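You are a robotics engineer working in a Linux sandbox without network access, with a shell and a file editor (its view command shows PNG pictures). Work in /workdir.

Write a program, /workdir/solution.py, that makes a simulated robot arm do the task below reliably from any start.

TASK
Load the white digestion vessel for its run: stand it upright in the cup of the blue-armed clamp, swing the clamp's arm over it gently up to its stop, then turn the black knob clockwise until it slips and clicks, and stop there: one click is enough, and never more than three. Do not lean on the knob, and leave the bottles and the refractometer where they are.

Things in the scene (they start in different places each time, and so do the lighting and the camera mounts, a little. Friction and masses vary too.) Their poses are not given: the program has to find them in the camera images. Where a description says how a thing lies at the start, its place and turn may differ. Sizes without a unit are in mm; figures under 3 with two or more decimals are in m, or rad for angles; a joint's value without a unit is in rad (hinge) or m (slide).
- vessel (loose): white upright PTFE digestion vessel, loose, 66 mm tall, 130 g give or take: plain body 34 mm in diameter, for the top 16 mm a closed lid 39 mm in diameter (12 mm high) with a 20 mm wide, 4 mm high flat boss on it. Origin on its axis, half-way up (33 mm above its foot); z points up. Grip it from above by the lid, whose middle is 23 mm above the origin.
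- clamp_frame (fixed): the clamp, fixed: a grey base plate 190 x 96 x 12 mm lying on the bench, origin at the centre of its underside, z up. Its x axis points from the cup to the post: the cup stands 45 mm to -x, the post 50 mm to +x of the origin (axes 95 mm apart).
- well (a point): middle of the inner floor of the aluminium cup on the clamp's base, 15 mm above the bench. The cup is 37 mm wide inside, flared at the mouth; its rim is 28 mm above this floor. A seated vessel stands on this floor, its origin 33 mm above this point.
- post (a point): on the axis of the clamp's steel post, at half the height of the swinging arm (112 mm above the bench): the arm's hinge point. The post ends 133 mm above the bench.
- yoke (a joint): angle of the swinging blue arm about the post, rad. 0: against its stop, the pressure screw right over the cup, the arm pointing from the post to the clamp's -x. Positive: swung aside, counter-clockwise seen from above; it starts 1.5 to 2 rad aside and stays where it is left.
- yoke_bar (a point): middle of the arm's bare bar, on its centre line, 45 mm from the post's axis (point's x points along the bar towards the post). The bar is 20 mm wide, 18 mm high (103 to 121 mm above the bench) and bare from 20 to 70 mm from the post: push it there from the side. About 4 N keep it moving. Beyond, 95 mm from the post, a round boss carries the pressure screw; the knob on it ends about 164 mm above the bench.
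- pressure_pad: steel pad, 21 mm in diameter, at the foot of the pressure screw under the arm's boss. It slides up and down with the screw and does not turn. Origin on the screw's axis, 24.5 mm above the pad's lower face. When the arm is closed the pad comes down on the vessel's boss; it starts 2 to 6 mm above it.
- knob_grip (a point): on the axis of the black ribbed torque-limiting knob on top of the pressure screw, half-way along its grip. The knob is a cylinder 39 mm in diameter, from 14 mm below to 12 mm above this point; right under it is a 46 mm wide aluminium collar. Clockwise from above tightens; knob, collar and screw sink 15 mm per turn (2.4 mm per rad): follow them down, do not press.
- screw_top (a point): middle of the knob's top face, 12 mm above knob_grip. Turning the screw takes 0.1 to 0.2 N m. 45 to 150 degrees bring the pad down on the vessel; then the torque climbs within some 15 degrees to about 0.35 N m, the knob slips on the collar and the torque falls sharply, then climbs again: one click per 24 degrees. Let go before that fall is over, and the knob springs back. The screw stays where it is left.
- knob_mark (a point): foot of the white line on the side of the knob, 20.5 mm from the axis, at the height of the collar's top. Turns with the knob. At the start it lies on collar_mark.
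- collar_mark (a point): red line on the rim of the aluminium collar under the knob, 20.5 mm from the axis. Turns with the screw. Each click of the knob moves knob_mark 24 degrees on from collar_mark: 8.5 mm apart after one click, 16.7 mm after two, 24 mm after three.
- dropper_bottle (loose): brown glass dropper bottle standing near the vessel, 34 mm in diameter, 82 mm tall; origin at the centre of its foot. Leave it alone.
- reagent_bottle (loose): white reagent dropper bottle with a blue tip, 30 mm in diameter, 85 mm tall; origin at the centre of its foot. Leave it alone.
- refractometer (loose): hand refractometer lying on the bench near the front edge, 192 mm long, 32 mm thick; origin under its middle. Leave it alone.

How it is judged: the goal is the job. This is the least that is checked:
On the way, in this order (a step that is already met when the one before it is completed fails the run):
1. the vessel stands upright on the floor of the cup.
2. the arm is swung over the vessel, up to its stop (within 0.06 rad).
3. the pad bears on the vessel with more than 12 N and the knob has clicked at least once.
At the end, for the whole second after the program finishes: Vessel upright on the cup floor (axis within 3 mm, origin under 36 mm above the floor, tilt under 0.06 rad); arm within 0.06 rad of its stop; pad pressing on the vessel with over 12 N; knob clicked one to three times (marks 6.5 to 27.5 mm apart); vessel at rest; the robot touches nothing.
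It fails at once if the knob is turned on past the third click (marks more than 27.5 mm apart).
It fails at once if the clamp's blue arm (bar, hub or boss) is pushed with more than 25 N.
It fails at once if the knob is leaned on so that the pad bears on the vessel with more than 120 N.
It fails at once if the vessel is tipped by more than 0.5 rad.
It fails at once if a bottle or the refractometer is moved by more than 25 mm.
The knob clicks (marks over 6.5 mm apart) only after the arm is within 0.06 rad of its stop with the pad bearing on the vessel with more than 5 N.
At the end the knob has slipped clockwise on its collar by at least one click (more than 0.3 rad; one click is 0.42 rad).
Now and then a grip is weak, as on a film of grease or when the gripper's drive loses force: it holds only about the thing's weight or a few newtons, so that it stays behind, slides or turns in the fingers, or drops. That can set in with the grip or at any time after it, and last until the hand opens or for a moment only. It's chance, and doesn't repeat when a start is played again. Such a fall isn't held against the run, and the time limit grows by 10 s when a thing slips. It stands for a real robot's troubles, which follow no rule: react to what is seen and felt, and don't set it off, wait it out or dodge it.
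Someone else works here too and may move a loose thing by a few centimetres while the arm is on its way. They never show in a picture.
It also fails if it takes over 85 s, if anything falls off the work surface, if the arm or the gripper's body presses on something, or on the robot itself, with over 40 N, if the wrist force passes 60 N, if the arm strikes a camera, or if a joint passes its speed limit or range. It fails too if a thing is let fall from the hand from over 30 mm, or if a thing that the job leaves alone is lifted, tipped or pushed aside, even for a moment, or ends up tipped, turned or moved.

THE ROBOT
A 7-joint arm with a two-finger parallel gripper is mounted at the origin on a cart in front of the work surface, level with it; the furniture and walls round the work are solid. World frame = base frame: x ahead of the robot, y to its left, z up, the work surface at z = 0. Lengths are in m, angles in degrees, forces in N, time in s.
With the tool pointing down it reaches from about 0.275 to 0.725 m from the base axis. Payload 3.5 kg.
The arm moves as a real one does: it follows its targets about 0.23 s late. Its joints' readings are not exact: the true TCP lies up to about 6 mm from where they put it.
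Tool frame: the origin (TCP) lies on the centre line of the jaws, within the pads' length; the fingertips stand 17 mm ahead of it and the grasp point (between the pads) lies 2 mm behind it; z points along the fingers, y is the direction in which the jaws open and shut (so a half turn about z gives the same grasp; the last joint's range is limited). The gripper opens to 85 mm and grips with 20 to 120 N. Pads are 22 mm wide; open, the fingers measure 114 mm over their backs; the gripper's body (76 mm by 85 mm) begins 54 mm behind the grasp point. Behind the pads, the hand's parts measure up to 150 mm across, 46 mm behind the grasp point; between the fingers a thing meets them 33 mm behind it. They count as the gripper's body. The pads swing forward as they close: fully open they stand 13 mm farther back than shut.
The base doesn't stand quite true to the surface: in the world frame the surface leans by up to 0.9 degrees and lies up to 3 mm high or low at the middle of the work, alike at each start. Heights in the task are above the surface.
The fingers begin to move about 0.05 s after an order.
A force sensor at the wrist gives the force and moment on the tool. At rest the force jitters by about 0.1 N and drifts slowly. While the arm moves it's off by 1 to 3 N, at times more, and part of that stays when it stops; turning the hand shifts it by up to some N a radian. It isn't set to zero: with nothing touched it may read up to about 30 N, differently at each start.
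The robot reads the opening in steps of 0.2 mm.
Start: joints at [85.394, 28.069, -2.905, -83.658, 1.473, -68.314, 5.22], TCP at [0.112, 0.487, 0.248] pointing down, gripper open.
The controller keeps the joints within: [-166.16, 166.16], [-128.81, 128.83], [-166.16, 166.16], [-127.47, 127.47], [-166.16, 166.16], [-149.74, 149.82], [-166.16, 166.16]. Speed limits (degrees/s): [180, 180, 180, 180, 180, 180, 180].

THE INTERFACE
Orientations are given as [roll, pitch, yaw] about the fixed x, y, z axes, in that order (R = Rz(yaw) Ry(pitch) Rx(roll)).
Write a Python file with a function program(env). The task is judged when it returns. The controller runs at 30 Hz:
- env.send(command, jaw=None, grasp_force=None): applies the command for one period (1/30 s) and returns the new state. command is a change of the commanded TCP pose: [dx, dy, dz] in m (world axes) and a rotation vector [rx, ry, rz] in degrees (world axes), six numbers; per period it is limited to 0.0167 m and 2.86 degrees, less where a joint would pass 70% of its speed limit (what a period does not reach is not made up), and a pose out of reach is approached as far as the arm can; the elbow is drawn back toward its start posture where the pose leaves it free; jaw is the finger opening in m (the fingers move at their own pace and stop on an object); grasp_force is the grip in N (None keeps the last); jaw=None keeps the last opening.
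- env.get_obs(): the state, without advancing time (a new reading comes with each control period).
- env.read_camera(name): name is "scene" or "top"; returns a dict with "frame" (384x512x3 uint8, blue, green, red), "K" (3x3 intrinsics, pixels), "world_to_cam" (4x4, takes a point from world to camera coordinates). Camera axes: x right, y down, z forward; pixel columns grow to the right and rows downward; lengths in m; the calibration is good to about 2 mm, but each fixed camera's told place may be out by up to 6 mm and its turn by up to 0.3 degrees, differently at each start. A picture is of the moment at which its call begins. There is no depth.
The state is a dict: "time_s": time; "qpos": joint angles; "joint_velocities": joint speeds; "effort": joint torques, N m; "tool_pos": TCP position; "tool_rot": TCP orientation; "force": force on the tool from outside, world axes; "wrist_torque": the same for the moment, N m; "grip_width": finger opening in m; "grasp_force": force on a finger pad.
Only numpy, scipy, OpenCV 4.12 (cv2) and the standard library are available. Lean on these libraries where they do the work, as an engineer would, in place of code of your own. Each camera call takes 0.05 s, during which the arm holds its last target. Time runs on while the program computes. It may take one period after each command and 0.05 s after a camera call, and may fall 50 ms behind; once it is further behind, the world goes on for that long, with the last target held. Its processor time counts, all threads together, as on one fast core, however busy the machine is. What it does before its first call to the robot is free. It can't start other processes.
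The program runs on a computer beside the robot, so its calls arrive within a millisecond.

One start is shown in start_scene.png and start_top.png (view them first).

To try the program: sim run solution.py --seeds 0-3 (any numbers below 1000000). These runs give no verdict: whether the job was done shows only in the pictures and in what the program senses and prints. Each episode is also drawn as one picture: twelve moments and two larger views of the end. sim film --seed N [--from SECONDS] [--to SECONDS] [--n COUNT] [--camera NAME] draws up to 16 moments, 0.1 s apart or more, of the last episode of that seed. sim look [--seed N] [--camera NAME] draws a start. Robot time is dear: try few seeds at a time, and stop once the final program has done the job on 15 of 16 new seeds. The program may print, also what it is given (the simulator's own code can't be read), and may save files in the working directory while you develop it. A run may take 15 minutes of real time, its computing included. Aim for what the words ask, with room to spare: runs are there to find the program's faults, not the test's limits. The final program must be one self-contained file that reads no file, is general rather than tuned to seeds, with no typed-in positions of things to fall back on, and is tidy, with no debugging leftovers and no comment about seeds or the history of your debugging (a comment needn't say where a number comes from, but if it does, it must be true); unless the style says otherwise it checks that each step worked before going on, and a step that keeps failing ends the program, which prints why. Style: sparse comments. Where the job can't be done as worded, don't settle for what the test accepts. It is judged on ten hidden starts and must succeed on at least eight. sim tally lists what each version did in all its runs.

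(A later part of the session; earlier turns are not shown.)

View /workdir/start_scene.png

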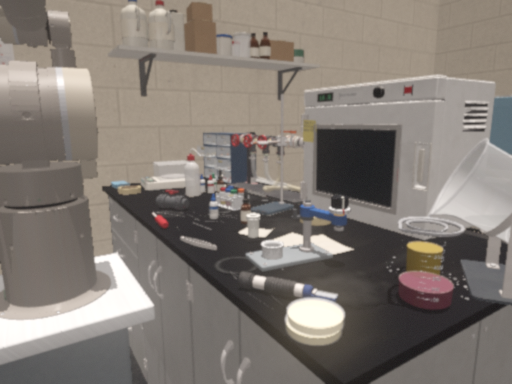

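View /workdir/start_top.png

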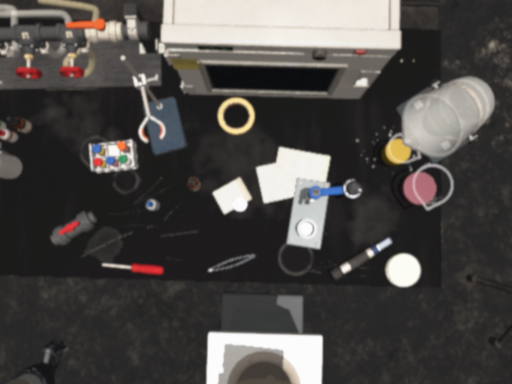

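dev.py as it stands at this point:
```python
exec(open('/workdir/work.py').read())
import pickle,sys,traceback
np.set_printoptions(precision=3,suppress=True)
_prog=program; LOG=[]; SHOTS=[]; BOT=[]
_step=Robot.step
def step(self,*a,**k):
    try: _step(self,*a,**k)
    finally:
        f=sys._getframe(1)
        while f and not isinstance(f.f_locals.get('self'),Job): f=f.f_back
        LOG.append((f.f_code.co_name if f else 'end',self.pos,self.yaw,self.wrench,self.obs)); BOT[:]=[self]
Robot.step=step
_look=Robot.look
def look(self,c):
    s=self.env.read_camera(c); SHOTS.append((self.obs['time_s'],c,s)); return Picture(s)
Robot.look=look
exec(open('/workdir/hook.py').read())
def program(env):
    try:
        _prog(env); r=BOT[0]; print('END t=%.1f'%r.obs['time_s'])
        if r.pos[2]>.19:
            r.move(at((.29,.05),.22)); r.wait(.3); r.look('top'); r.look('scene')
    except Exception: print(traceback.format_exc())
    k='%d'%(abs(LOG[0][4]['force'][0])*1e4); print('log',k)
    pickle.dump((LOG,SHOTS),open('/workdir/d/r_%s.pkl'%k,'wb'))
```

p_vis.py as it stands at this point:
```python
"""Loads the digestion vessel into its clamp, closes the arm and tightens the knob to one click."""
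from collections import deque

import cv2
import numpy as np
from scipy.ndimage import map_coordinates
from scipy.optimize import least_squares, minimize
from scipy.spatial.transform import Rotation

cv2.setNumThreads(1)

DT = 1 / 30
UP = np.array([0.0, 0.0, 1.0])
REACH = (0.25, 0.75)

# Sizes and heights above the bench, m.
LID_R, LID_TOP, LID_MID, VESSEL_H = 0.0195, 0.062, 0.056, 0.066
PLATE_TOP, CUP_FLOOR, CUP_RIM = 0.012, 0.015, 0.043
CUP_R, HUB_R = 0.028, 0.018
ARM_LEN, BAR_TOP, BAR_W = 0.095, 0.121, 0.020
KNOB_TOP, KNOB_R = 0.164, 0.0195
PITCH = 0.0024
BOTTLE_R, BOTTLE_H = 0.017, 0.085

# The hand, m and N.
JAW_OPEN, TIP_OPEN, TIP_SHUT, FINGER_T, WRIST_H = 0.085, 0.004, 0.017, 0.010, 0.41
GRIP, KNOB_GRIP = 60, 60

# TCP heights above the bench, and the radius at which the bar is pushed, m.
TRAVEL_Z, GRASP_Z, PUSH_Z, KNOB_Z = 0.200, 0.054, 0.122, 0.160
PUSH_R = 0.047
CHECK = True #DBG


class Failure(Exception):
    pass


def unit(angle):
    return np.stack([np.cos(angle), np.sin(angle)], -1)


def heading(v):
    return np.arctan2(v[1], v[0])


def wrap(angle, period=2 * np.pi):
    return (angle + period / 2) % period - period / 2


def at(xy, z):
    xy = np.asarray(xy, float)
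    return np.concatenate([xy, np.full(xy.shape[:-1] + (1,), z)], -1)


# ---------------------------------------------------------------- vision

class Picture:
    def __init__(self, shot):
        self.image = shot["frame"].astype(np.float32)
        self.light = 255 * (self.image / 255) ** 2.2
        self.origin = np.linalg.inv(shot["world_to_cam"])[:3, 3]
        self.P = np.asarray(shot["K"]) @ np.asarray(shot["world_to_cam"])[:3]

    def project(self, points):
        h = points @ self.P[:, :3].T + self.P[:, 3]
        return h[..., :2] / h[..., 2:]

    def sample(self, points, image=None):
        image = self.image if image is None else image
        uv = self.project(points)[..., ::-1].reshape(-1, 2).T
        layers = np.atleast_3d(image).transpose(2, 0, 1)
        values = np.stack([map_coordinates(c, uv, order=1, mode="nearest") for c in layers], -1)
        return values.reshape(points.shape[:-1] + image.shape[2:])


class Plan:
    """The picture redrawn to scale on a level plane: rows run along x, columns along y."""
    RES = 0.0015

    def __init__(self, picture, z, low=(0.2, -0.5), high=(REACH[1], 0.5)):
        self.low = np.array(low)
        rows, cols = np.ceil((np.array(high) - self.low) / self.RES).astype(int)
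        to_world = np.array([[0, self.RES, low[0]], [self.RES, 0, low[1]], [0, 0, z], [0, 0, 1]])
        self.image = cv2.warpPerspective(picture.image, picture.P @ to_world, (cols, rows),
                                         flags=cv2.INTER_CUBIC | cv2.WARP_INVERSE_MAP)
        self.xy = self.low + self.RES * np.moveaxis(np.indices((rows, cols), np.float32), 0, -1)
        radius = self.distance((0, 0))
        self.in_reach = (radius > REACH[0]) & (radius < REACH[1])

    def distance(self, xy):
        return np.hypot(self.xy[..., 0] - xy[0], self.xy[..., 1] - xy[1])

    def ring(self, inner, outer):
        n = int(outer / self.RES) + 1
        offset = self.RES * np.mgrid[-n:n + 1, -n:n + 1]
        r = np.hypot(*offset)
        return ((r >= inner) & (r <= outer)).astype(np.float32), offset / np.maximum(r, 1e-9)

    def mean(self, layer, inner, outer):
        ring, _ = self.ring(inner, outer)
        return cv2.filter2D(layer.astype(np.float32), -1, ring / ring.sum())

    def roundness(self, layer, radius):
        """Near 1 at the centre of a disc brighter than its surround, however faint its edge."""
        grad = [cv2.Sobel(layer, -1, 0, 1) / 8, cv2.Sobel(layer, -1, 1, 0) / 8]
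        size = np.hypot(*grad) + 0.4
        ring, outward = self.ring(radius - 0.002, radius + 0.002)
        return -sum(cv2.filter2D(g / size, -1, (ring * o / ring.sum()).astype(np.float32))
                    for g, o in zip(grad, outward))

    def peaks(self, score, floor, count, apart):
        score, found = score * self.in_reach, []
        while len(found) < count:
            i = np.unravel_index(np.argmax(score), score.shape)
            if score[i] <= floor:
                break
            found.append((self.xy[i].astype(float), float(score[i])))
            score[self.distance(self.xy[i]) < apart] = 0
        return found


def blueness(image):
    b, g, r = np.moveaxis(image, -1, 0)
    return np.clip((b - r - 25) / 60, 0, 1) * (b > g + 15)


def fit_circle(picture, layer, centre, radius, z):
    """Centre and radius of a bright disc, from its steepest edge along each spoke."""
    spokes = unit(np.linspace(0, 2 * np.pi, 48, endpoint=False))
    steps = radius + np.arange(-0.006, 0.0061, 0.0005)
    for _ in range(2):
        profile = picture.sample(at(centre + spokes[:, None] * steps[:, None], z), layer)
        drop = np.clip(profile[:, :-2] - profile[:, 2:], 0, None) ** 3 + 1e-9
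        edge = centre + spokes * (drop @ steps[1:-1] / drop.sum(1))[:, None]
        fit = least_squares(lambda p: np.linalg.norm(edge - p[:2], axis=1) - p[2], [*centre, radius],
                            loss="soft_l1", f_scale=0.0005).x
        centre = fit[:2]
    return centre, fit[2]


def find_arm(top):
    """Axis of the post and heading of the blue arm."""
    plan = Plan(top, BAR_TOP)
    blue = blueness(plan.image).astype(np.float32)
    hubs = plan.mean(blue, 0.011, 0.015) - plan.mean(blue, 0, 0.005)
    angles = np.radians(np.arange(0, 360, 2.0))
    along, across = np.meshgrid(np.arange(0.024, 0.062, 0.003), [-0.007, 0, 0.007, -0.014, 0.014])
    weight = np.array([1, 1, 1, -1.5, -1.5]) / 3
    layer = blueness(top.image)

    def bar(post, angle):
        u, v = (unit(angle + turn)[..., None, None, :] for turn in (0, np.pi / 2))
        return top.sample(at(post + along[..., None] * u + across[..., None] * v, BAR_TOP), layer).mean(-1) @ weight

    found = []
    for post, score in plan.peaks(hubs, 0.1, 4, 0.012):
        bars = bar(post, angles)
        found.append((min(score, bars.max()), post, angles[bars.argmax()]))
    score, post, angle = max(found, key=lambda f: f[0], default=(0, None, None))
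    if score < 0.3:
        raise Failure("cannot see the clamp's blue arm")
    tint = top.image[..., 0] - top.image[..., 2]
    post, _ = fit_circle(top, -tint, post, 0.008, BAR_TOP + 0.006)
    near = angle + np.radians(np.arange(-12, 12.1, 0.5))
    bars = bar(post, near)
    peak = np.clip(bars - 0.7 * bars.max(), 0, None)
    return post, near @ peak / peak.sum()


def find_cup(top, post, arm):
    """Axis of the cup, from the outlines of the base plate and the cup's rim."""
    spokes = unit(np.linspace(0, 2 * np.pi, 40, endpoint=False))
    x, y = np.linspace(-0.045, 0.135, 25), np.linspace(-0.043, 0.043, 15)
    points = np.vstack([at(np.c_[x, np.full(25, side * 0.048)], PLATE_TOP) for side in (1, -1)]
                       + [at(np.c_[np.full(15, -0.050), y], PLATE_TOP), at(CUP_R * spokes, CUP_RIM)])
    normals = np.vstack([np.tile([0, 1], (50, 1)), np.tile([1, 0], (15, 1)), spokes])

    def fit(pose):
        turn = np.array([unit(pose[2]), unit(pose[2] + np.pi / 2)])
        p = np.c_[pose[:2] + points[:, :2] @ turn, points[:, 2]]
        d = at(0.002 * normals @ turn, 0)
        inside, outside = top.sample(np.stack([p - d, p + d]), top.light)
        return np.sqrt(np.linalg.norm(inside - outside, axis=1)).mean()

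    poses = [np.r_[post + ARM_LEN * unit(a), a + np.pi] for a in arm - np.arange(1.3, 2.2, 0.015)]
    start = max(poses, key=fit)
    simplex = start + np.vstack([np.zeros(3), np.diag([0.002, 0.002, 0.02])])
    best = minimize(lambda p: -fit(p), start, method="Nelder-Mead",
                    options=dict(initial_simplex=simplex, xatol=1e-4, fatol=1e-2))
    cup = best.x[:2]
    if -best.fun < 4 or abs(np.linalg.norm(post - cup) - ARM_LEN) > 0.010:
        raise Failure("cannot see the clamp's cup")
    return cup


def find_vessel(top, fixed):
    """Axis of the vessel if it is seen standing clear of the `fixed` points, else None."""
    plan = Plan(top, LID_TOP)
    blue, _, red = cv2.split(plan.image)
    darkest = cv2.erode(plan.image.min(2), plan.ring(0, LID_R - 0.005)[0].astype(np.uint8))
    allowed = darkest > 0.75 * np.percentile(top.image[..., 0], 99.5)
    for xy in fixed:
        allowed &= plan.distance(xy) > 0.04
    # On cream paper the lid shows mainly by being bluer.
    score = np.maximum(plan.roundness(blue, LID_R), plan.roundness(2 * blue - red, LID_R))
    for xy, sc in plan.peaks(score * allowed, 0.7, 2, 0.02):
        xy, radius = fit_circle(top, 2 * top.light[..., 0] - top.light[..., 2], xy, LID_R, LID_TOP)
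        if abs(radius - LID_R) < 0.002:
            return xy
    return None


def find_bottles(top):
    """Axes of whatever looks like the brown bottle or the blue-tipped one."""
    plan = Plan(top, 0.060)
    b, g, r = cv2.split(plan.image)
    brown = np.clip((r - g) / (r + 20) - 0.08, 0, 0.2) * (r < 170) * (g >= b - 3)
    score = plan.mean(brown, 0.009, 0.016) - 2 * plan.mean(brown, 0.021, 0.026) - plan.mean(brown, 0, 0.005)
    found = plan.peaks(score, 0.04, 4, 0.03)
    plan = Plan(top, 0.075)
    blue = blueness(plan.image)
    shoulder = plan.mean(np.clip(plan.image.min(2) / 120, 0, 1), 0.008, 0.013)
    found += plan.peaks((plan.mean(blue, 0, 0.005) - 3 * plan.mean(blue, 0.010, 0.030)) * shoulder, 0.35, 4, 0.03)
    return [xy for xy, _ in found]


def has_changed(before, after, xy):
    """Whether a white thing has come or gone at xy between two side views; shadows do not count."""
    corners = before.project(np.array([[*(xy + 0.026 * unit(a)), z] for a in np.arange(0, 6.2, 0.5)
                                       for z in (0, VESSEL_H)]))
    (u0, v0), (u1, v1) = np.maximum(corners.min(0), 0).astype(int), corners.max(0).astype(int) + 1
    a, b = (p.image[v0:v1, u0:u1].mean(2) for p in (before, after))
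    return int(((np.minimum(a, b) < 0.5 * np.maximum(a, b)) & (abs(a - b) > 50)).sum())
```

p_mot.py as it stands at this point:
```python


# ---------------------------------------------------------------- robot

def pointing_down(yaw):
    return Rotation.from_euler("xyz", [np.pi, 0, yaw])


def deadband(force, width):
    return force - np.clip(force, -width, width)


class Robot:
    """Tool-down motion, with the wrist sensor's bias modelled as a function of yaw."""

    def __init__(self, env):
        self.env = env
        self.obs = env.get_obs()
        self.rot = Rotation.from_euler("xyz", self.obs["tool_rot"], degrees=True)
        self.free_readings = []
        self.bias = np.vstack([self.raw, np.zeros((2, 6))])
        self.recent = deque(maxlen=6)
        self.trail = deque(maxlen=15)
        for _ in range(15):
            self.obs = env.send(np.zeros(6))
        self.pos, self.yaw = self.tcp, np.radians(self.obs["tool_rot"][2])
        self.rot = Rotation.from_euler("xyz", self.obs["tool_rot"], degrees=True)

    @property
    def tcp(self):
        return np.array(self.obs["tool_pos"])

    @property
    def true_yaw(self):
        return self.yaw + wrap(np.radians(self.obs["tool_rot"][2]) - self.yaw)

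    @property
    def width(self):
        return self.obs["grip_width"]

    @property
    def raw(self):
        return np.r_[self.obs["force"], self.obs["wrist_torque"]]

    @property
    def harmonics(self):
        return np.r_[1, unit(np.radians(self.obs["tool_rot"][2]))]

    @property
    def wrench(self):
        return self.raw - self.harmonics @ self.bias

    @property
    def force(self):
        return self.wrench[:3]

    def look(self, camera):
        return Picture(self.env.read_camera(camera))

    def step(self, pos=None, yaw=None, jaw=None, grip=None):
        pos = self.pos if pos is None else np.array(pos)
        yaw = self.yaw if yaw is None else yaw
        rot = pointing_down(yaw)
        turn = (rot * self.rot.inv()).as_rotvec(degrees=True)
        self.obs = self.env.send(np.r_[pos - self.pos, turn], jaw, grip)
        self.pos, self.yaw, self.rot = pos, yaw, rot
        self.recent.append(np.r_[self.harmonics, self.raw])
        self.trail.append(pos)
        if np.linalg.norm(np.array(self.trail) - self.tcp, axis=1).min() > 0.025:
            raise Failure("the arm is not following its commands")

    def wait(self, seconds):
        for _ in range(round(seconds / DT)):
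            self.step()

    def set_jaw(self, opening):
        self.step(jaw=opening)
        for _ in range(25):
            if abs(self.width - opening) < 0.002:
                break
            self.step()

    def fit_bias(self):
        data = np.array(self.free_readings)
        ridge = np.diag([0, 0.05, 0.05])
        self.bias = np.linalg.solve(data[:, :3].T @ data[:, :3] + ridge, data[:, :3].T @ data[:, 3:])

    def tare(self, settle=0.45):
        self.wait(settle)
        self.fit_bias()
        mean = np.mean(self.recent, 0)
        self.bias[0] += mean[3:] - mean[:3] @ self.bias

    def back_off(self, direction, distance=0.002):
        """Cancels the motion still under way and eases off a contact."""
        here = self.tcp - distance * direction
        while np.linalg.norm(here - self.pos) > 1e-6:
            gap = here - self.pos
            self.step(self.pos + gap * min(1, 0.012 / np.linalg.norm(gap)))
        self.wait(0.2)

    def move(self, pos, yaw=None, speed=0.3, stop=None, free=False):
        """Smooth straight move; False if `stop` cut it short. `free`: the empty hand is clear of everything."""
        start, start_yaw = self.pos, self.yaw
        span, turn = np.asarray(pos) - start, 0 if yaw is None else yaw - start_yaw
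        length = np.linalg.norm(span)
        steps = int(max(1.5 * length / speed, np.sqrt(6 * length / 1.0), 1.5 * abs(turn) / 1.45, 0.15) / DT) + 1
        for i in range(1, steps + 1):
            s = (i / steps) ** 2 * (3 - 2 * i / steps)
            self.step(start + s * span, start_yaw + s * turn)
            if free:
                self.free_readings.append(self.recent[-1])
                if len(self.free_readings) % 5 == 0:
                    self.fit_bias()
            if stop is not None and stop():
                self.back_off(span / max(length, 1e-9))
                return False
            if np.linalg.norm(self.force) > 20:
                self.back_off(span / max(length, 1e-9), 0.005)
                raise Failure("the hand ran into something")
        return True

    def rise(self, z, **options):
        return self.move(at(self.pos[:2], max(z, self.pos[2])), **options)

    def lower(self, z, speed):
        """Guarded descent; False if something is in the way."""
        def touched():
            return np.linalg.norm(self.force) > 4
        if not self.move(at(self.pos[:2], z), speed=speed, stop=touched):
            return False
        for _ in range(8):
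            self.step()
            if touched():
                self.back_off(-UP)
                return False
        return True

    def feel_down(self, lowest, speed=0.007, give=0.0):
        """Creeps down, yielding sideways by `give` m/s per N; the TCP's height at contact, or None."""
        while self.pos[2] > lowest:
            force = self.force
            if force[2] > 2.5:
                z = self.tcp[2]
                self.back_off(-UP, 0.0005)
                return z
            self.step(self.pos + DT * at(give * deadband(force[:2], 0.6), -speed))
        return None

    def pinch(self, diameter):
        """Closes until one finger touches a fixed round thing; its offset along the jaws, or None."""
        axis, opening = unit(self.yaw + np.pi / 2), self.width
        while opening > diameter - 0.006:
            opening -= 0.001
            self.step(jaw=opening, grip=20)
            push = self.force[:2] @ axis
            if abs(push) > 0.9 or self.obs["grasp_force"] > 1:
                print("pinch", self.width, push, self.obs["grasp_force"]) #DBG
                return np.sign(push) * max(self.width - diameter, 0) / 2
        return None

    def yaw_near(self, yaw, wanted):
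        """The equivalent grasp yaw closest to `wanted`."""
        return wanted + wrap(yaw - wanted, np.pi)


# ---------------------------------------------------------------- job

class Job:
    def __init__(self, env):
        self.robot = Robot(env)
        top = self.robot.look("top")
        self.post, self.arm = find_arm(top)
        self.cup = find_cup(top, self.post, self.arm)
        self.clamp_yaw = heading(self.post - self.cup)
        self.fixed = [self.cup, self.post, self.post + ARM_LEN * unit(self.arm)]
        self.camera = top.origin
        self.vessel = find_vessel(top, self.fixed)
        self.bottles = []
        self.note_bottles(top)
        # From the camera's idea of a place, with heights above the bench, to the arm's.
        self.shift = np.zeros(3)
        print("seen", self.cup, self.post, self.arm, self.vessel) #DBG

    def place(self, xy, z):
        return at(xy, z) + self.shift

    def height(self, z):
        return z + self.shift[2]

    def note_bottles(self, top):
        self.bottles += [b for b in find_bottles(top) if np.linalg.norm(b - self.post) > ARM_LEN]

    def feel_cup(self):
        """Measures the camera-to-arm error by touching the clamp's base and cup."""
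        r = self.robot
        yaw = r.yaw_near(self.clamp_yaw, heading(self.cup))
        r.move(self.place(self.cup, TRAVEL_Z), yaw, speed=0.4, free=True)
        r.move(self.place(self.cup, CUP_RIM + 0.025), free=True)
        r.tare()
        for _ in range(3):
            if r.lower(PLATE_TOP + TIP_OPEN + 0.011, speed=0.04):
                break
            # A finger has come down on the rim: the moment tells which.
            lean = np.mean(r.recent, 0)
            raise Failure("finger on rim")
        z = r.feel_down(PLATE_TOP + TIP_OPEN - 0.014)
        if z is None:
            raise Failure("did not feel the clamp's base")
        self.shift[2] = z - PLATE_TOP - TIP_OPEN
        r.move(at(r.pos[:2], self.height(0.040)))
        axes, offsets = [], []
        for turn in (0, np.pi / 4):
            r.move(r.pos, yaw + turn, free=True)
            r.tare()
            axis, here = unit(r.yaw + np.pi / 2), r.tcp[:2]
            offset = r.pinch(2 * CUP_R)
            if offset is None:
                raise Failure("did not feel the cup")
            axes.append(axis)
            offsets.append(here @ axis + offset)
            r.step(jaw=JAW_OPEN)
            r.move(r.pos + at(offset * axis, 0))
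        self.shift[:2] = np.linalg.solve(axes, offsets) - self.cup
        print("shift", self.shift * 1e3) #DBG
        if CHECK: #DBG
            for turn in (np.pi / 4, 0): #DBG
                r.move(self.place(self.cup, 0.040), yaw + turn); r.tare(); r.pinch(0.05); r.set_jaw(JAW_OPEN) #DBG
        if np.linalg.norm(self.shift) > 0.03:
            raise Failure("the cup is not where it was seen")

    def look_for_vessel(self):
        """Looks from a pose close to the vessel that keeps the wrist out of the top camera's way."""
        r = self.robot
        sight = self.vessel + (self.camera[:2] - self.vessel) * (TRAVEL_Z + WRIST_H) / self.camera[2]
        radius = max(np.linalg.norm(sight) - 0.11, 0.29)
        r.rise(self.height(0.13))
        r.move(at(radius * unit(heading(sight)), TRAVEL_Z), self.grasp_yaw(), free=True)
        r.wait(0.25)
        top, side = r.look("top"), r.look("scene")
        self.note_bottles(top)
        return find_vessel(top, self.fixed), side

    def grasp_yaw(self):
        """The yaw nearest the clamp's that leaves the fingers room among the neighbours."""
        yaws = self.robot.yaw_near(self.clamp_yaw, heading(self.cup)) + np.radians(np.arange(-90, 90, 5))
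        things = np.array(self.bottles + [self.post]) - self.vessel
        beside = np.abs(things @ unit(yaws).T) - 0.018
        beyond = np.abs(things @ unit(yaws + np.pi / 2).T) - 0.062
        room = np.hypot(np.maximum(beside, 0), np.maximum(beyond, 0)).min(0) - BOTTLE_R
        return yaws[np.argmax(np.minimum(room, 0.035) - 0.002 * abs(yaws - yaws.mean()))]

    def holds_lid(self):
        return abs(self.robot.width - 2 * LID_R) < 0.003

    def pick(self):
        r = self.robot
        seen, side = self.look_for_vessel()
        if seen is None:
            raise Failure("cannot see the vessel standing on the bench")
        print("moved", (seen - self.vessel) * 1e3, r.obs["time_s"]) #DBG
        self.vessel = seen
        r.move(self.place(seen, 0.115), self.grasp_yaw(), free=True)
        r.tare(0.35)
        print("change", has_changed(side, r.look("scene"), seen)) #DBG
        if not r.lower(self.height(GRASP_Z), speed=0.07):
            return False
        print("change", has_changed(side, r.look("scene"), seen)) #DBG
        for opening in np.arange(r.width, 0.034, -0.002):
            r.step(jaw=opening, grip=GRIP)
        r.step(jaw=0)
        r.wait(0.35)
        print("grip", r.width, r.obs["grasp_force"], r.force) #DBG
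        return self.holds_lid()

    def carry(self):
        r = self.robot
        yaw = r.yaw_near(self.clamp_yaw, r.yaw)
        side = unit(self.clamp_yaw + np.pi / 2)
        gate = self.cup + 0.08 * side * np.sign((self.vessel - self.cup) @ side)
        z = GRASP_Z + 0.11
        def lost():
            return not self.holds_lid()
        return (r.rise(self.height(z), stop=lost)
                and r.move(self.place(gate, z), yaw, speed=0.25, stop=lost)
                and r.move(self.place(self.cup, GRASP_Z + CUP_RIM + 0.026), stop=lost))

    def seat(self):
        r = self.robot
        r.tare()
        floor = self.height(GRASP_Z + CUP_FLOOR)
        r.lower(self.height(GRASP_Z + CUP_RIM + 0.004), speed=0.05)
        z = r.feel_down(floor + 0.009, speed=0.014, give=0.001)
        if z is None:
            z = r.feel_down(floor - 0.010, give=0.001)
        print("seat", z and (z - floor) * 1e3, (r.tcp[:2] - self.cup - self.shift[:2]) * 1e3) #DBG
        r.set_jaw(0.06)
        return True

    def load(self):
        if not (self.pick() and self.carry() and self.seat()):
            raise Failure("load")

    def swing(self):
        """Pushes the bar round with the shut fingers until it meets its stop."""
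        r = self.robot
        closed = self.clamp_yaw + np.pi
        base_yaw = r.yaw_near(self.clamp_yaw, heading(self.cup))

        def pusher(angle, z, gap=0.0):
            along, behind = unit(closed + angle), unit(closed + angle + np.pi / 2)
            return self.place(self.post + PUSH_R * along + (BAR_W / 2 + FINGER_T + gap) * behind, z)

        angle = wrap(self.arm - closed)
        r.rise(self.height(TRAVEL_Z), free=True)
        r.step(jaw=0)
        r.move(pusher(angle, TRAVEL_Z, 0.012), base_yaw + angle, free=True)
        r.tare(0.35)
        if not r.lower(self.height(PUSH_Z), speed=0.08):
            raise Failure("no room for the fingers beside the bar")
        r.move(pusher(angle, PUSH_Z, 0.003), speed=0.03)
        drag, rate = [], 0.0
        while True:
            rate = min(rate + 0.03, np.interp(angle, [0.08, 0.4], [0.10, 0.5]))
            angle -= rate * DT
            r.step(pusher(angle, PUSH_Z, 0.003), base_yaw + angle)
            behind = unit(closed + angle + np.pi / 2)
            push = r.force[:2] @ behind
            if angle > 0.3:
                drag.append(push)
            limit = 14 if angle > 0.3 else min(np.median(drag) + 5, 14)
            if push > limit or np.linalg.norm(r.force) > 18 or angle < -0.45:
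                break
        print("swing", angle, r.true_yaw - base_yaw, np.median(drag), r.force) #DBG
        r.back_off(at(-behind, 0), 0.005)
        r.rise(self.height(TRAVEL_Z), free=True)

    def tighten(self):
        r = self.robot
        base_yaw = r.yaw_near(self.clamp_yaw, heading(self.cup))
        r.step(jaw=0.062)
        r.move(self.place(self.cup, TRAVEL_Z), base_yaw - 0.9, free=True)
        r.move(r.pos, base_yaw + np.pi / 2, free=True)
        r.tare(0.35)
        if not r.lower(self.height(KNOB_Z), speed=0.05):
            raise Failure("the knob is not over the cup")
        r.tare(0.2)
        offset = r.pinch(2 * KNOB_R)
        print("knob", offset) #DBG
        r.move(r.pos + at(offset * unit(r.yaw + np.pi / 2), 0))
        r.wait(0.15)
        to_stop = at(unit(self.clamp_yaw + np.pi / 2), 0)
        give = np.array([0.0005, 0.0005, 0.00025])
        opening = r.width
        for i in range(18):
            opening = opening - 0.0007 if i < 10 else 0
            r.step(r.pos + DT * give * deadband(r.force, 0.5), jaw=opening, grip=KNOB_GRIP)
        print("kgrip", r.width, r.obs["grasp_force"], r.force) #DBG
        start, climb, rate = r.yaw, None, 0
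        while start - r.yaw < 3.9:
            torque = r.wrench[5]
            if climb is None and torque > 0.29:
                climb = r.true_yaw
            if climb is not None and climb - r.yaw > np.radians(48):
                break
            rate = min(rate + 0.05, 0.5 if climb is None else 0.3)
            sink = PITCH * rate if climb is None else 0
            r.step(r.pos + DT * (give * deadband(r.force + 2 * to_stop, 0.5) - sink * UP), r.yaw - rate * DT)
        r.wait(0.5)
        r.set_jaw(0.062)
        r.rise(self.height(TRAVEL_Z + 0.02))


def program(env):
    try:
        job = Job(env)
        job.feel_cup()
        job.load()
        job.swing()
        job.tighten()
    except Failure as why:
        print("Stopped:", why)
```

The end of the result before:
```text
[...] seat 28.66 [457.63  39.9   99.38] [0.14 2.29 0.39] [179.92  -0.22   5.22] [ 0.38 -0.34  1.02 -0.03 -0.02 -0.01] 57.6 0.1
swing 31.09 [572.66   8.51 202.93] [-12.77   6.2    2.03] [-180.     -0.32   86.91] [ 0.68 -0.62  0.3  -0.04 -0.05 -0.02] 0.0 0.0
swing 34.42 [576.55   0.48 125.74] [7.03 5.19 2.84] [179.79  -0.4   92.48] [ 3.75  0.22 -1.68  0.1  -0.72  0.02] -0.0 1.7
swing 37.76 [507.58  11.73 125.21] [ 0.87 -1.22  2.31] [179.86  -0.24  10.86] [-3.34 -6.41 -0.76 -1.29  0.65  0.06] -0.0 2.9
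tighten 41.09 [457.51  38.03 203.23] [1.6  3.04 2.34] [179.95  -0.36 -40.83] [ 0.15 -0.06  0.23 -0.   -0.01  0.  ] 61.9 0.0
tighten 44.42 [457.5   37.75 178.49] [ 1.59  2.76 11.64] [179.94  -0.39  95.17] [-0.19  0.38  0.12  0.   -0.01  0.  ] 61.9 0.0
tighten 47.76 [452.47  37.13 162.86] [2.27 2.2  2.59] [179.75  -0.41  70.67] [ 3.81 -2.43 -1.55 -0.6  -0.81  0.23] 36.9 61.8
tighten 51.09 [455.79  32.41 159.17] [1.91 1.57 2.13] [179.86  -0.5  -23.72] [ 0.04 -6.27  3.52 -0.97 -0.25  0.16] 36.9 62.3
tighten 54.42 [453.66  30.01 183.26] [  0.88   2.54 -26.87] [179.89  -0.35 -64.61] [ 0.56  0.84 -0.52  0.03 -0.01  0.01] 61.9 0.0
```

```bash
cd /workdir; python3 - <<'E'
s=open('p_vis.py').read()
s=s.replace("CUP_R, HUB_R = 0.028, 0.018","CUP_R = 0.0272")
s=s.replace("JAW_OPEN, TIP_OPEN, TIP_SHUT, FINGER_T, WRIST_H = 0.085, 0.004, 0.017, 0.010, 0.41","JAW_OPEN, TIP_OPEN, TIP_SHUT, FINGER_T = 0.085, 0.004, 0.017, 0.010\nSENSOR_H, WRIST_H = 0.205, 0.41")
s=s.replace("def has_changed(before, after, xy):","def has_changed(before, after, xy, height):").replace("for z in (0, VESSEL_H)]","for z in (0, height)]")
s=s.replace('''    return int(((np.minimum(a, b) < 0.5 * np.maximum(a, b)) & (abs(a - b) > 50)).sum())
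''','''    changed = (np.minimum(a, b) < 0.5 * np.maximum(a, b)) & (abs(a - b) > 50)
    print("change", changed.sum(), changed.size) #DBG
    return changed.mean() > 0.05
''')
open('p_vis.py','w').write(s)

s=open('p_mot.py').read()
a=s.index("        self.obs = env.get_obs()"); b=s.index("    @property\n    def tcp")
s=s[:a]+'''        self.obs = env.get_obs()
        self.yaw = 0.0
        self.sync()
        self.free_readings = []
        self.bias = np.vstack([self.raw, np.zeros((2, 6))])
        self.recent = deque(maxlen=6)
        self.trail = deque(maxlen=15)
        self.contact = np.zeros(6)

    def sync(self):
        """Takes the pose read at rest as the commanded one."""
        self.pos, self.yaw = self.tcp, self.true_yaw
        self.rot = Rotation.from_euler("xyz", self.obs["tool_rot"], degrees=True)

'''+s[b:]
a=s.index("    def back_off"); b=s.index("    def move(")
s=s[:a]+'''    def back_off(self, direction, distance=0.002):
        """Cancels the motion still under way and eases off a contact, noting its hardest moment."""
        here = self.tcp - distance * direction
        felt = [self.wrench]
        while len(felt) < 7 or np.linalg.norm(here - self.pos) > 1e-6:
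            gap = here - self.pos
            self.step(self.pos + gap * 0.012 / max(np.linalg.norm(gap), 0.012))
            felt.append(self.wrench)
        self.contact = max(felt, key=lambda w: w[2])

    def contact_side(self, depth):
        """Level direction from the tool's axis to the last contact from below, `depth` under the TCP."""
        fx, fy, _, mx, my, _ = self.contact
        lever = SENSOR_H + depth
        return unit(heading((-my - lever * fx, mx - lever * fy)))

'''+s[b:]
s=s.replace('''                print("pinch", self.width, push, self.obs["grasp_force"]) #DBG
                return np.sign(push) * max(self.width - diameter, 0) / 2''','''                at_touch = self.width + 0.0006 * abs(push)
                print("pinch %.1f %.1f" % (at_touch*1e3, push)) #DBG
                return np.sign(push) * max(at_touch - diameter, 0) / 2''')
a=s.index("    def yaw_near"); b=s.index("# ---------------------------------------------------------------- job")
s=s[:a].rstrip()+"\n\n\n"+'''# ---------------------------------------------------------------- job

def clearance(start, end, things):
    """Least distance from any of `things` to each straight leg."""
    start, end = np.broadcast_arrays(start, end)
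    leg, offset = (end - start)[..., None, :], things - start[..., None, :]
    share = np.clip((offset * leg).sum(-1) / ((leg ** 2).sum(-1) + 1e-12), 0, 1)
    return np.linalg.norm(offset - share[..., None] * leg, axis=-1).min(-1)


def find_route(start, end, things):
    """The shortest way of one or two legs that keeps clear of `things`, or None."""
    room = np.clip(clearance(start, start, things) - 0.001, 0.058, 0.072)
    if clearance(start, end, things) >= room:
        return [end]
    via = start + np.mgrid[-0.2:0.201:0.01, -0.2:0.201:0.01].reshape(2, -1).T
    length = np.linalg.norm(via - start, axis=1) + np.linalg.norm(end - via, axis=1)
    radius = np.linalg.norm(via, axis=1)
    good = ((clearance(start, via, things) >= room) & (clearance(via, end, things) >= room)
            & (radius > 0.36) & (radius < 0.68) & (length < np.linalg.norm(end - start) + 0.10))
    return [via[good][length[good].argmin()], end] if good.any() else None


class Job:
    def __init__(self, env):
        self.robot = Robot(env)
        top = self.robot.look("top")
        self.camera = top.origin
        self.post, self.arm = find_arm(top)
        self.cup = find_cup(top, self.post, self.arm)
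        self.clamp_yaw = heading(self.post - self.cup)
        # The hand's yaw with the jaws across the clamp and the last joint near mid-range.
        self.square = heading(self.cup) + wrap(self.clamp_yaw - heading(self.cup), np.pi)
        self.fixed = [self.cup, self.post, self.post + ARM_LEN * unit(self.arm)]
        self.vessel = find_vessel(top, self.fixed)
        if self.vessel is None:
            raise Failure("cannot see the vessel")
        self.bottles = []
        self.note_bottles(top)
        # From the camera's idea of a place, with heights above the bench, to the arm's.
        self.shift = np.zeros(3)
        print("seen", self.cup, self.post, self.arm, self.vessel) #DBG

    def place(self, xy, z):
        return at(xy, z) + self.shift

    def height(self, z):
        return z + self.shift[2]

    def note_bottles(self, top):
        self.bottles += [b for b in find_bottles(top) if np.linalg.norm(b - self.post) > ARM_LEN]

    def feel_cup(self):
        """Measures the camera-to-arm error by touching the clamp's base and cup."""
        r = self.robot
        r.move(at(self.cup, TRAVEL_Z + 0.02), self.square, speed=0.4, free=True)
        r.move(at(self.cup, CUP_RIM + 0.025), free=True)
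        r.tare(0.6)
        r.sync()
        r.move(at(self.cup, r.pos[2]), self.square)
        for _ in range(3):
            if r.lower(PLATE_TOP + TIP_OPEN + 0.011, speed=0.035):
                break
            jaws = unit(r.yaw + np.pi / 2)
            r.rise(r.pos[2] + 0.004)
            r.move(r.pos + at(0.010 * jaws * np.sign(r.contact_side(0) @ jaws), 0))
        else:
            raise Failure("cannot get the fingers round the cup")
        z = r.feel_down(PLATE_TOP + TIP_OPEN - 0.014)
        if z is None:
            raise Failure("did not feel the clamp's base")
        self.shift[2] = z - PLATE_TOP - TIP_OPEN
        r.rise(self.height(0.040))
        axes, offsets = [], []
        for turn in (0, np.pi / 4):
            r.move(r.pos, self.square + turn, free=True)
            r.tare()
            jaws, here = unit(r.yaw + np.pi / 2), r.tcp[:2]
            offset = r.pinch(2 * CUP_R)
            if offset is None:
                raise Failure("did not feel the cup")
            axes.append(jaws)
            offsets.append(here @ jaws + offset)
            r.step(jaw=JAW_OPEN)
            r.move(r.pos + at(offset * jaws, 0))
        self.shift[:2] = np.linalg.solve(axes, offsets) - self.cup
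        print("shift", self.shift * 1e3) #DBG
        if CHECK: #DBG
            for turn in (np.pi / 4, 0): #DBG
                r.move(self.place(self.cup, 0.040), self.square + turn); r.tare(); r.pinch(0.05); r.set_jaw(JAW_OPEN) #DBG
        if np.linalg.norm(self.shift) > 0.03:
            raise Failure("the cup is not where it was seen")

    def look_at_vessel(self):
        """Top and side views from a pose near the vessel that keeps the wrist out of the top camera's way."""
        r = self.robot
        sight = self.vessel + (self.camera[:2] - self.vessel) * (TRAVEL_Z + WRIST_H) / self.camera[2]
        radius = max(np.linalg.norm(sight) - 0.11, 0.29)
        r.set_jaw(JAW_OPEN)
        r.rise(self.height(0.13))
        r.move(at(radius * unit(heading(sight)), TRAVEL_Z), self.grasp_yaw(), free=True)
        r.wait(0.25)
        return r.look("top"), r.look("scene")

    def grasp_yaw(self):
        """The yaw nearest the clamp's that leaves the fingers room among the neighbours."""
        turns = np.radians(np.arange(-90, 90, 5))
        things = np.array(self.bottles + [self.post]) - self.vessel
        beside = np.abs(things @ unit(self.square + turns).T) - 0.018
        beyond = np.abs(things @ unit(self.square + turns + np.pi / 2).T) - 0.062
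        room = np.hypot(np.maximum(beside, 0), np.maximum(beyond, 0)).min(0) - BOTTLE_R
        return self.square + turns[np.argmax(np.minimum(room, 0.030) - 0.002 * abs(turns))]

    def lid_lost(self):
        return abs(self.robot.width - 0.0375) > 0.003

    def pick(self):
        r = self.robot
        top, side = self.look_at_vessel()
        self.note_bottles(top)
        seen = find_vessel(top, self.fixed)
        if seen is None:
            raise Failure("cannot see the vessel standing on the bench")
        print("moved", (seen - self.vessel) * 1e3, r.obs["time_s"]) #DBG
        self.vessel = seen
        r.move(self.place(seen, 0.115), self.grasp_yaw(), free=True)
        r.tare(0.35)
        if (has_changed(side, r.look("scene"), seen, VESSEL_H)
                or not r.lower(self.height(GRASP_Z), speed=0.07)
                or has_changed(side, r.look("scene"), seen, 0.025)):
            return False
        for opening in np.arange(r.width, 0.034, -0.002):
            r.step(jaw=opening, grip=GRIP)
        r.step(jaw=0)
        r.wait(0.25)
        print("grip", r.width, r.obs["grasp_force"], r.force) #DBG
        return not self.lid_lost()

    def carry(self):
        """Brings the vessel over the cup, keeping low for as long as there is a way round the bottles."""
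        r = self.robot
        side = unit(self.clamp_yaw + np.pi / 2)
        gate = self.cup + 0.080 * side * np.sign((self.vessel - self.cup) @ side)
        route = find_route(self.vessel, gate, np.array(self.bottles + [self.post]))
        z = GRASP_Z + (BOTTLE_H + 0.025 if route is None else 0.026)
        over_rim = GRASP_Z + CUP_RIM + 0.026
        route = route or [gate]
        print("route", z, route) #DBG
        legs = [(self.vessel, z, r.yaw)] + [(xy, z, r.yaw) for xy in route[:-1]]
        legs += [(gate, z, self.square), (gate, max(z, over_rim), self.square), (self.cup, over_rim, self.square)]
        return all(r.move(self.place(xy, z), yaw, speed=0.2, stop=self.lid_lost) for xy, z, yaw in legs)

    def seat(self):
        r = self.robot
        floor = self.height(GRASP_Z + CUP_FLOOR)
        r.tare(0.35)
        clear = r.lower(self.height(GRASP_Z + CUP_RIM + 0.005), speed=0.05)
        for _ in range(5):
            z = r.feel_down(floor + 0.008, speed=0.014, give=0.001)
            if z is None:
                z = r.feel_down(floor - 0.012, give=0.001)
            print("seat", z and (z - floor) * 1e3, (r.tcp[:2] - self.cup - self.shift[:2]) * 1e3, r.contact) #DBG
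            if z is None or z < floor + 0.010:
                r.set_jaw(0.06)
                return True
            r.rise(r.pos[2] + 0.002)
            r.move(r.pos - at(0.0025 * r.contact_side(GRASP_Z), 0))
        raise Failure("the vessel does not go into the cup")

    def load(self):
        for _ in range(4):
            if self.pick():
                if self.carry() and self.seat():
                    return
                self.vessel = self.robot.tcp[:2] - self.shift[:2]
        raise Failure("could not get the vessel into the cup")

    def swing(self):
        """Pushes the bar round with the shut fingers until it meets its stop."""
        r = self.robot
        closed = self.clamp_yaw + np.pi

        def pusher(angle, z, gap=0.0):
            along, behind = unit(closed + angle), unit(closed + angle + np.pi / 2)
            return self.place(self.post + PUSH_R * along + (BAR_W / 2 + FINGER_T + gap) * behind, z)

        angle = wrap(self.arm - closed)
        r.rise(self.height(TRAVEL_Z), free=True)
        r.step(jaw=0)
        r.move(pusher(angle, TRAVEL_Z, 0.012), self.square + angle, free=True)
        r.tare(0.35)
        if not r.lower(self.height(PUSH_Z), speed=0.08):
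            raise Failure("no room for the fingers beside the bar")
        r.move(pusher(angle, PUSH_Z), speed=0.03)
        drag, rate = deque([4.0], maxlen=30), 0.0
        while angle > -0.4:
            rate = min(rate + 0.03, np.interp(angle, [0.08, 0.45], [0.08, 0.45]))
            angle -= rate * DT
            r.step(pusher(angle, PUSH_Z), self.square + angle)
            behind = unit(closed + angle + np.pi / 2)
            push = r.force[:2] @ behind
            if angle > 0.15:
                drag.append(push)
            if np.linalg.norm(r.force) > 17 or (angle < 0.15 and push > np.median(drag) + 4):
                break
        reached = r.true_yaw - self.square
        print("swing", angle, reached, np.median(drag), r.force) #DBG
        r.back_off(at(-behind, 0), 0.005)
        r.rise(self.height(TRAVEL_Z))
        if abs(reached) > 0.2:
            raise Failure(f"the arm did not meet its stop (pushed to {reached:.2f} rad)")

    def yield_to_knob(self, bias=0.0):
        return DT * np.array([0.0005, 0.0005, 0.00025]) * deadband(self.robot.force + bias, 0.5)

    def grip_knob(self):
        r = self.robot
        r.tare(0.2)
        offset = r.pinch(2 * KNOB_R)
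        print("knob", offset) #DBG
        if offset is None:
            raise Failure("did not feel the knob")
        r.move(r.pos + at(offset * unit(r.yaw + np.pi / 2), 0))
        r.wait(0.15)
        for opening in [*np.linspace(r.width, 0.036, 10), *np.zeros(8)]:
            r.step(r.pos + self.yield_to_knob(), jaw=opening, grip=KNOB_GRIP)
        print("kgrip", r.width, r.obs["grasp_force"], r.force) #DBG
        if abs(r.width - 2 * KNOB_R) > 0.005:
            raise Failure("the fingers are not on the knob")

    def turn_knob(self):
        """One clockwise stroke; "click", "doubtful" if the torque fell without a snap, or "none"."""
        r = self.robot
        to_stop = at(2 * unit(self.clamp_yaw + np.pi / 2), 0)
        start, rate, peak, trough, fell_at = r.yaw, 0.0, 0.0, np.inf, None
        torques = deque(maxlen=12)
        while r.obs["qpos"][6] < 150 and start - r.yaw < 3.7:
            torque = r.wrench[5]
            torques.append(torque)
            peak = max(peak, torque)
            if fell_at is None and peak > 0.27 and torque < peak - 0.2:
                fell_at = r.true_yaw
            if fell_at is not None:
                trough = min(trough, torque)
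                snapped = trough < -0.05
                if (snapped and torque > trough + 0.06) or fell_at - r.true_yaw > 0.28:
                    print("click %.2f %.2f turned %.0f" % (peak, trough, np.degrees(start - r.yaw))) #DBG
                    return "click" if snapped else "doubtful"
            elif start - r.yaw > 0.4 and max(torques) < 0.07:
                return "none"
            if np.linalg.norm(r.force) > 22:
                return "none"
            rate = min(rate + 0.05, 0.45 if peak < 0.3 else 0.3)
            sink = PITCH * rate if peak < 0.3 else 0
            r.step(r.pos + self.yield_to_knob(to_stop) - DT * sink * UP, r.yaw - rate * DT)
        return "none"

    def tighten(self):
        r = self.robot
        r.step(jaw=0.062)
        r.move(self.place(self.cup, TRAVEL_Z), self.square - 0.9, free=True)
        r.move(r.pos, self.square + np.pi / 2, free=True)
        r.tare(0.35)
        if not r.lower(self.height(KNOB_Z), speed=0.05):
            raise Failure("the knob is not over the cup")
        results = []
        while True:
            self.grip_knob()
            results.append(self.turn_knob())
            for _ in range(10):
                r.step(r.pos + self.yield_to_knob())
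            r.set_jaw(0.062)
            if "click" in results or results.count("doubtful") == 2 or len(results) == 4:
                break
            r.move(self.place(self.cup, r.pos[2] - self.shift[2]), self.square + np.pi / 2)
        r.rise(self.height(TRAVEL_Z + 0.02))
        r.wait(0.3)
        if "click" not in results:
            raise Failure("felt no clear click from the knob")


def program(env):
    try:
        job = Job(env)
        job.feel_cup()
        job.load()
        job.swing()
        job.tighten()
        print("Done: vessel seated, arm closed, knob clicked.")
    except Failure as why:
        print("Stopped:", why)
'''
open('p_mot.py','w').write(s)
E
cat p_vis.py p_mot.py > work.py; sim run dev.py --seeds 0-3
```

```text
seed 0: ran (59.52 s, 0.27 s of it while the program computed)
  peaks (forces smoothed over 0.04 s; joint_speed as a share of its limit): {'wrist_N': 13.98, 'joint_speed': 0.42}
  printed:
    seen [0.453 0.037] [0.546 0.046] 4.859186719814923 [0.41  0.264]
    pinch 61.7 -1.5
    pinch 56.0 2.9
    shift [-0.342 -4.069  1.532]
    pinch 54.6 1.9
    pinch 55.9 2.6
    moved [ 0.017 -0.006] 19.5417
    change 0 475
    change 0 234
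    grip 0.037018 59.478119015693665 [-1.108  0.37   6.195]
    route 0.164 [array([0.445, 0.117])]
    seat -0.53538435240158 [ 0.271 -0.018] [-2.784  1.945 13.69   0.37   0.573 -0.008]
    swing 0.024659782825008223 0.0421664121747259 5.05957114292517 [-0.824 -9.261  3.303]
    pinch 42.1 3.0
    knob 0.0015628008569775198
    kgrip 0.037018 60.45092582702637 [-1.276 -0.189  5.568]
    click 0.37 -0.23 turned 112
    Done: vessel seated, arm closed, knob clicked.
    END t=56.8
    log 92783
seed 1: ran (63.0 s, 0.32 s of it while the program computed)
  peaks (forces smoothed over 0.04 s; joint_speed as a share of its limit): {'wrist_N': 12.17, 'joint_speed': 0.42}
  printed:
    seen [ 0.557 -0.042] [ 0.646 -0.017] 5.2951280267842105 [0.567 0.209]
    pinch 79.1 -2.4
    pinch 57.6 -1.9
    shift [  5.813 -11.469   1.76 ]
    pinch 53.9 -0.8
    pinch 54.3 1.5
    moved [ 0.015 -0.012] 19.7
    change 0 425
    change 0 204
    grip 0.037018 59.758933782577515 [-0.849  0.837  6.077]
    route 0.08 [array([0.535, 0.035])]
    seat -0.6011136428508423 [ 0.557 -0.039] [-2.407  1.611 10.8    0.31   0.469  0.001]
    swing 0.02496962311334128 0.04201788517930527 4.755255574767422 [ 5.333 -7.816 -0.746]
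    pinch 41.5 2.0
    knob 0.0012734395535233152
    kgrip 0.037184 59.52091634273529 [-1.291  0.088  5.072]
    click 0.38 -0.25 turned 159
    Done: vessel seated, arm closed, knob clicked.
    END t=59.8
    log 27764
seed 2: ran (59.66 s, 0.28 s of it while the program computed)
  peaks (forces smoothed over 0.04 s; joint_speed as a share of its limit): {'wrist_N': 12.98, 'joint_speed': 0.43}; upsets: ['vessel was moved 19 mm at 2.1 s']
  printed:
    seen [ 0.55  -0.065] [ 0.64 -0.09] 4.67454515793422 [0.473 0.117]
    pinch 67.2 -2.4
    pinch 56.9 2.6
    shift [-2.527 -5.755  1.155]
    pinch 54.6 1.9
    pinch 53.9 0.7
    moved [16.278 -8.84 ] 20.1833
    change 0 486
    change 0 252
    grip 0.037018 59.3425852060318 [-2.415  1.238 12.069]
    route 0.08 [array([0.571, 0.012])]
    seat 0.18071686952178534 [ 0.518 -0.02 ] [-1.788  1.987 10.329  0.305  0.385 -0.011]
    swing 0.026901376769143177 0.04326416183426407 4.93264789629241 [-2.155 -8.784 -4.044]
    pinch 42.4 1.8
    knob 0.0017105059605144225
    kgrip 0.037018 60.82228660583496 [-1.258  0.632  6.648]
    click 0.39 -0.24 turned 85
    Done: vessel seated, arm closed, knob clicked.
    END t=56.5
    log 6054
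seed 3: ran (63.89 s, 0.31 s of it while the program computed)
  peaks (forces smoothed over 0.04 s; joint_speed as a share of its limit): {'wrist_N': 18.64, 'joint_speed': 0.42}; upsets: ['vessel was moved 25 mm at 1.8 s']
  printed:
    seen [ 0.481 -0.061] [ 0.575 -0.056] 5.177480380548218 [0.563 0.174]
    pinch 60.4 2.8
    pinch 58.0 -1.3
    shift [2.856 2.5   1.158]
    pinch 54.5 1.8
    pinch 55.4 1.9
    moved [-12.691  21.219] 19.95
    change 0 450
    change 0 234
    grip 0.037018 59.522026777267456 [-1.66  -0.587  5.545]
    route 0.164 [array([0.477, 0.019])]
    seat 20.90184293420724 [ 0.214 -0.24 ] [-6.     2.824 19.646  0.655  1.122  0.036]
    seat -1.911963102204692 [-1.541  0.188] [-1.332  1.172  9.627  0.385  0.262  0.013]
    swing 0.03054406442490692 0.047563902967336535 5.075218199890111 [ 0.51  -9.194  2.422]
    pinch 42.3 1.6
    knob 0.0016458327561352758
    kgrip 0.037184 59.67981219291687 [-1.496  0.838  6.08 ]
    click 0.40 -0.25 turned 143
    Done: vessel seated, arm closed, knob clicked.
    END t=61.0
    log 84299
seed 0 drawn, picture: /workdir/pics/film_16_0.png
seed 1 drawn, picture: /workdir/pics/film_16_1.png
seed 2 drawn, picture: /workdir/pics/film_16_2.png
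seed 3 drawn, picture: /workdir/pics/film_16_3.png
4 run
```

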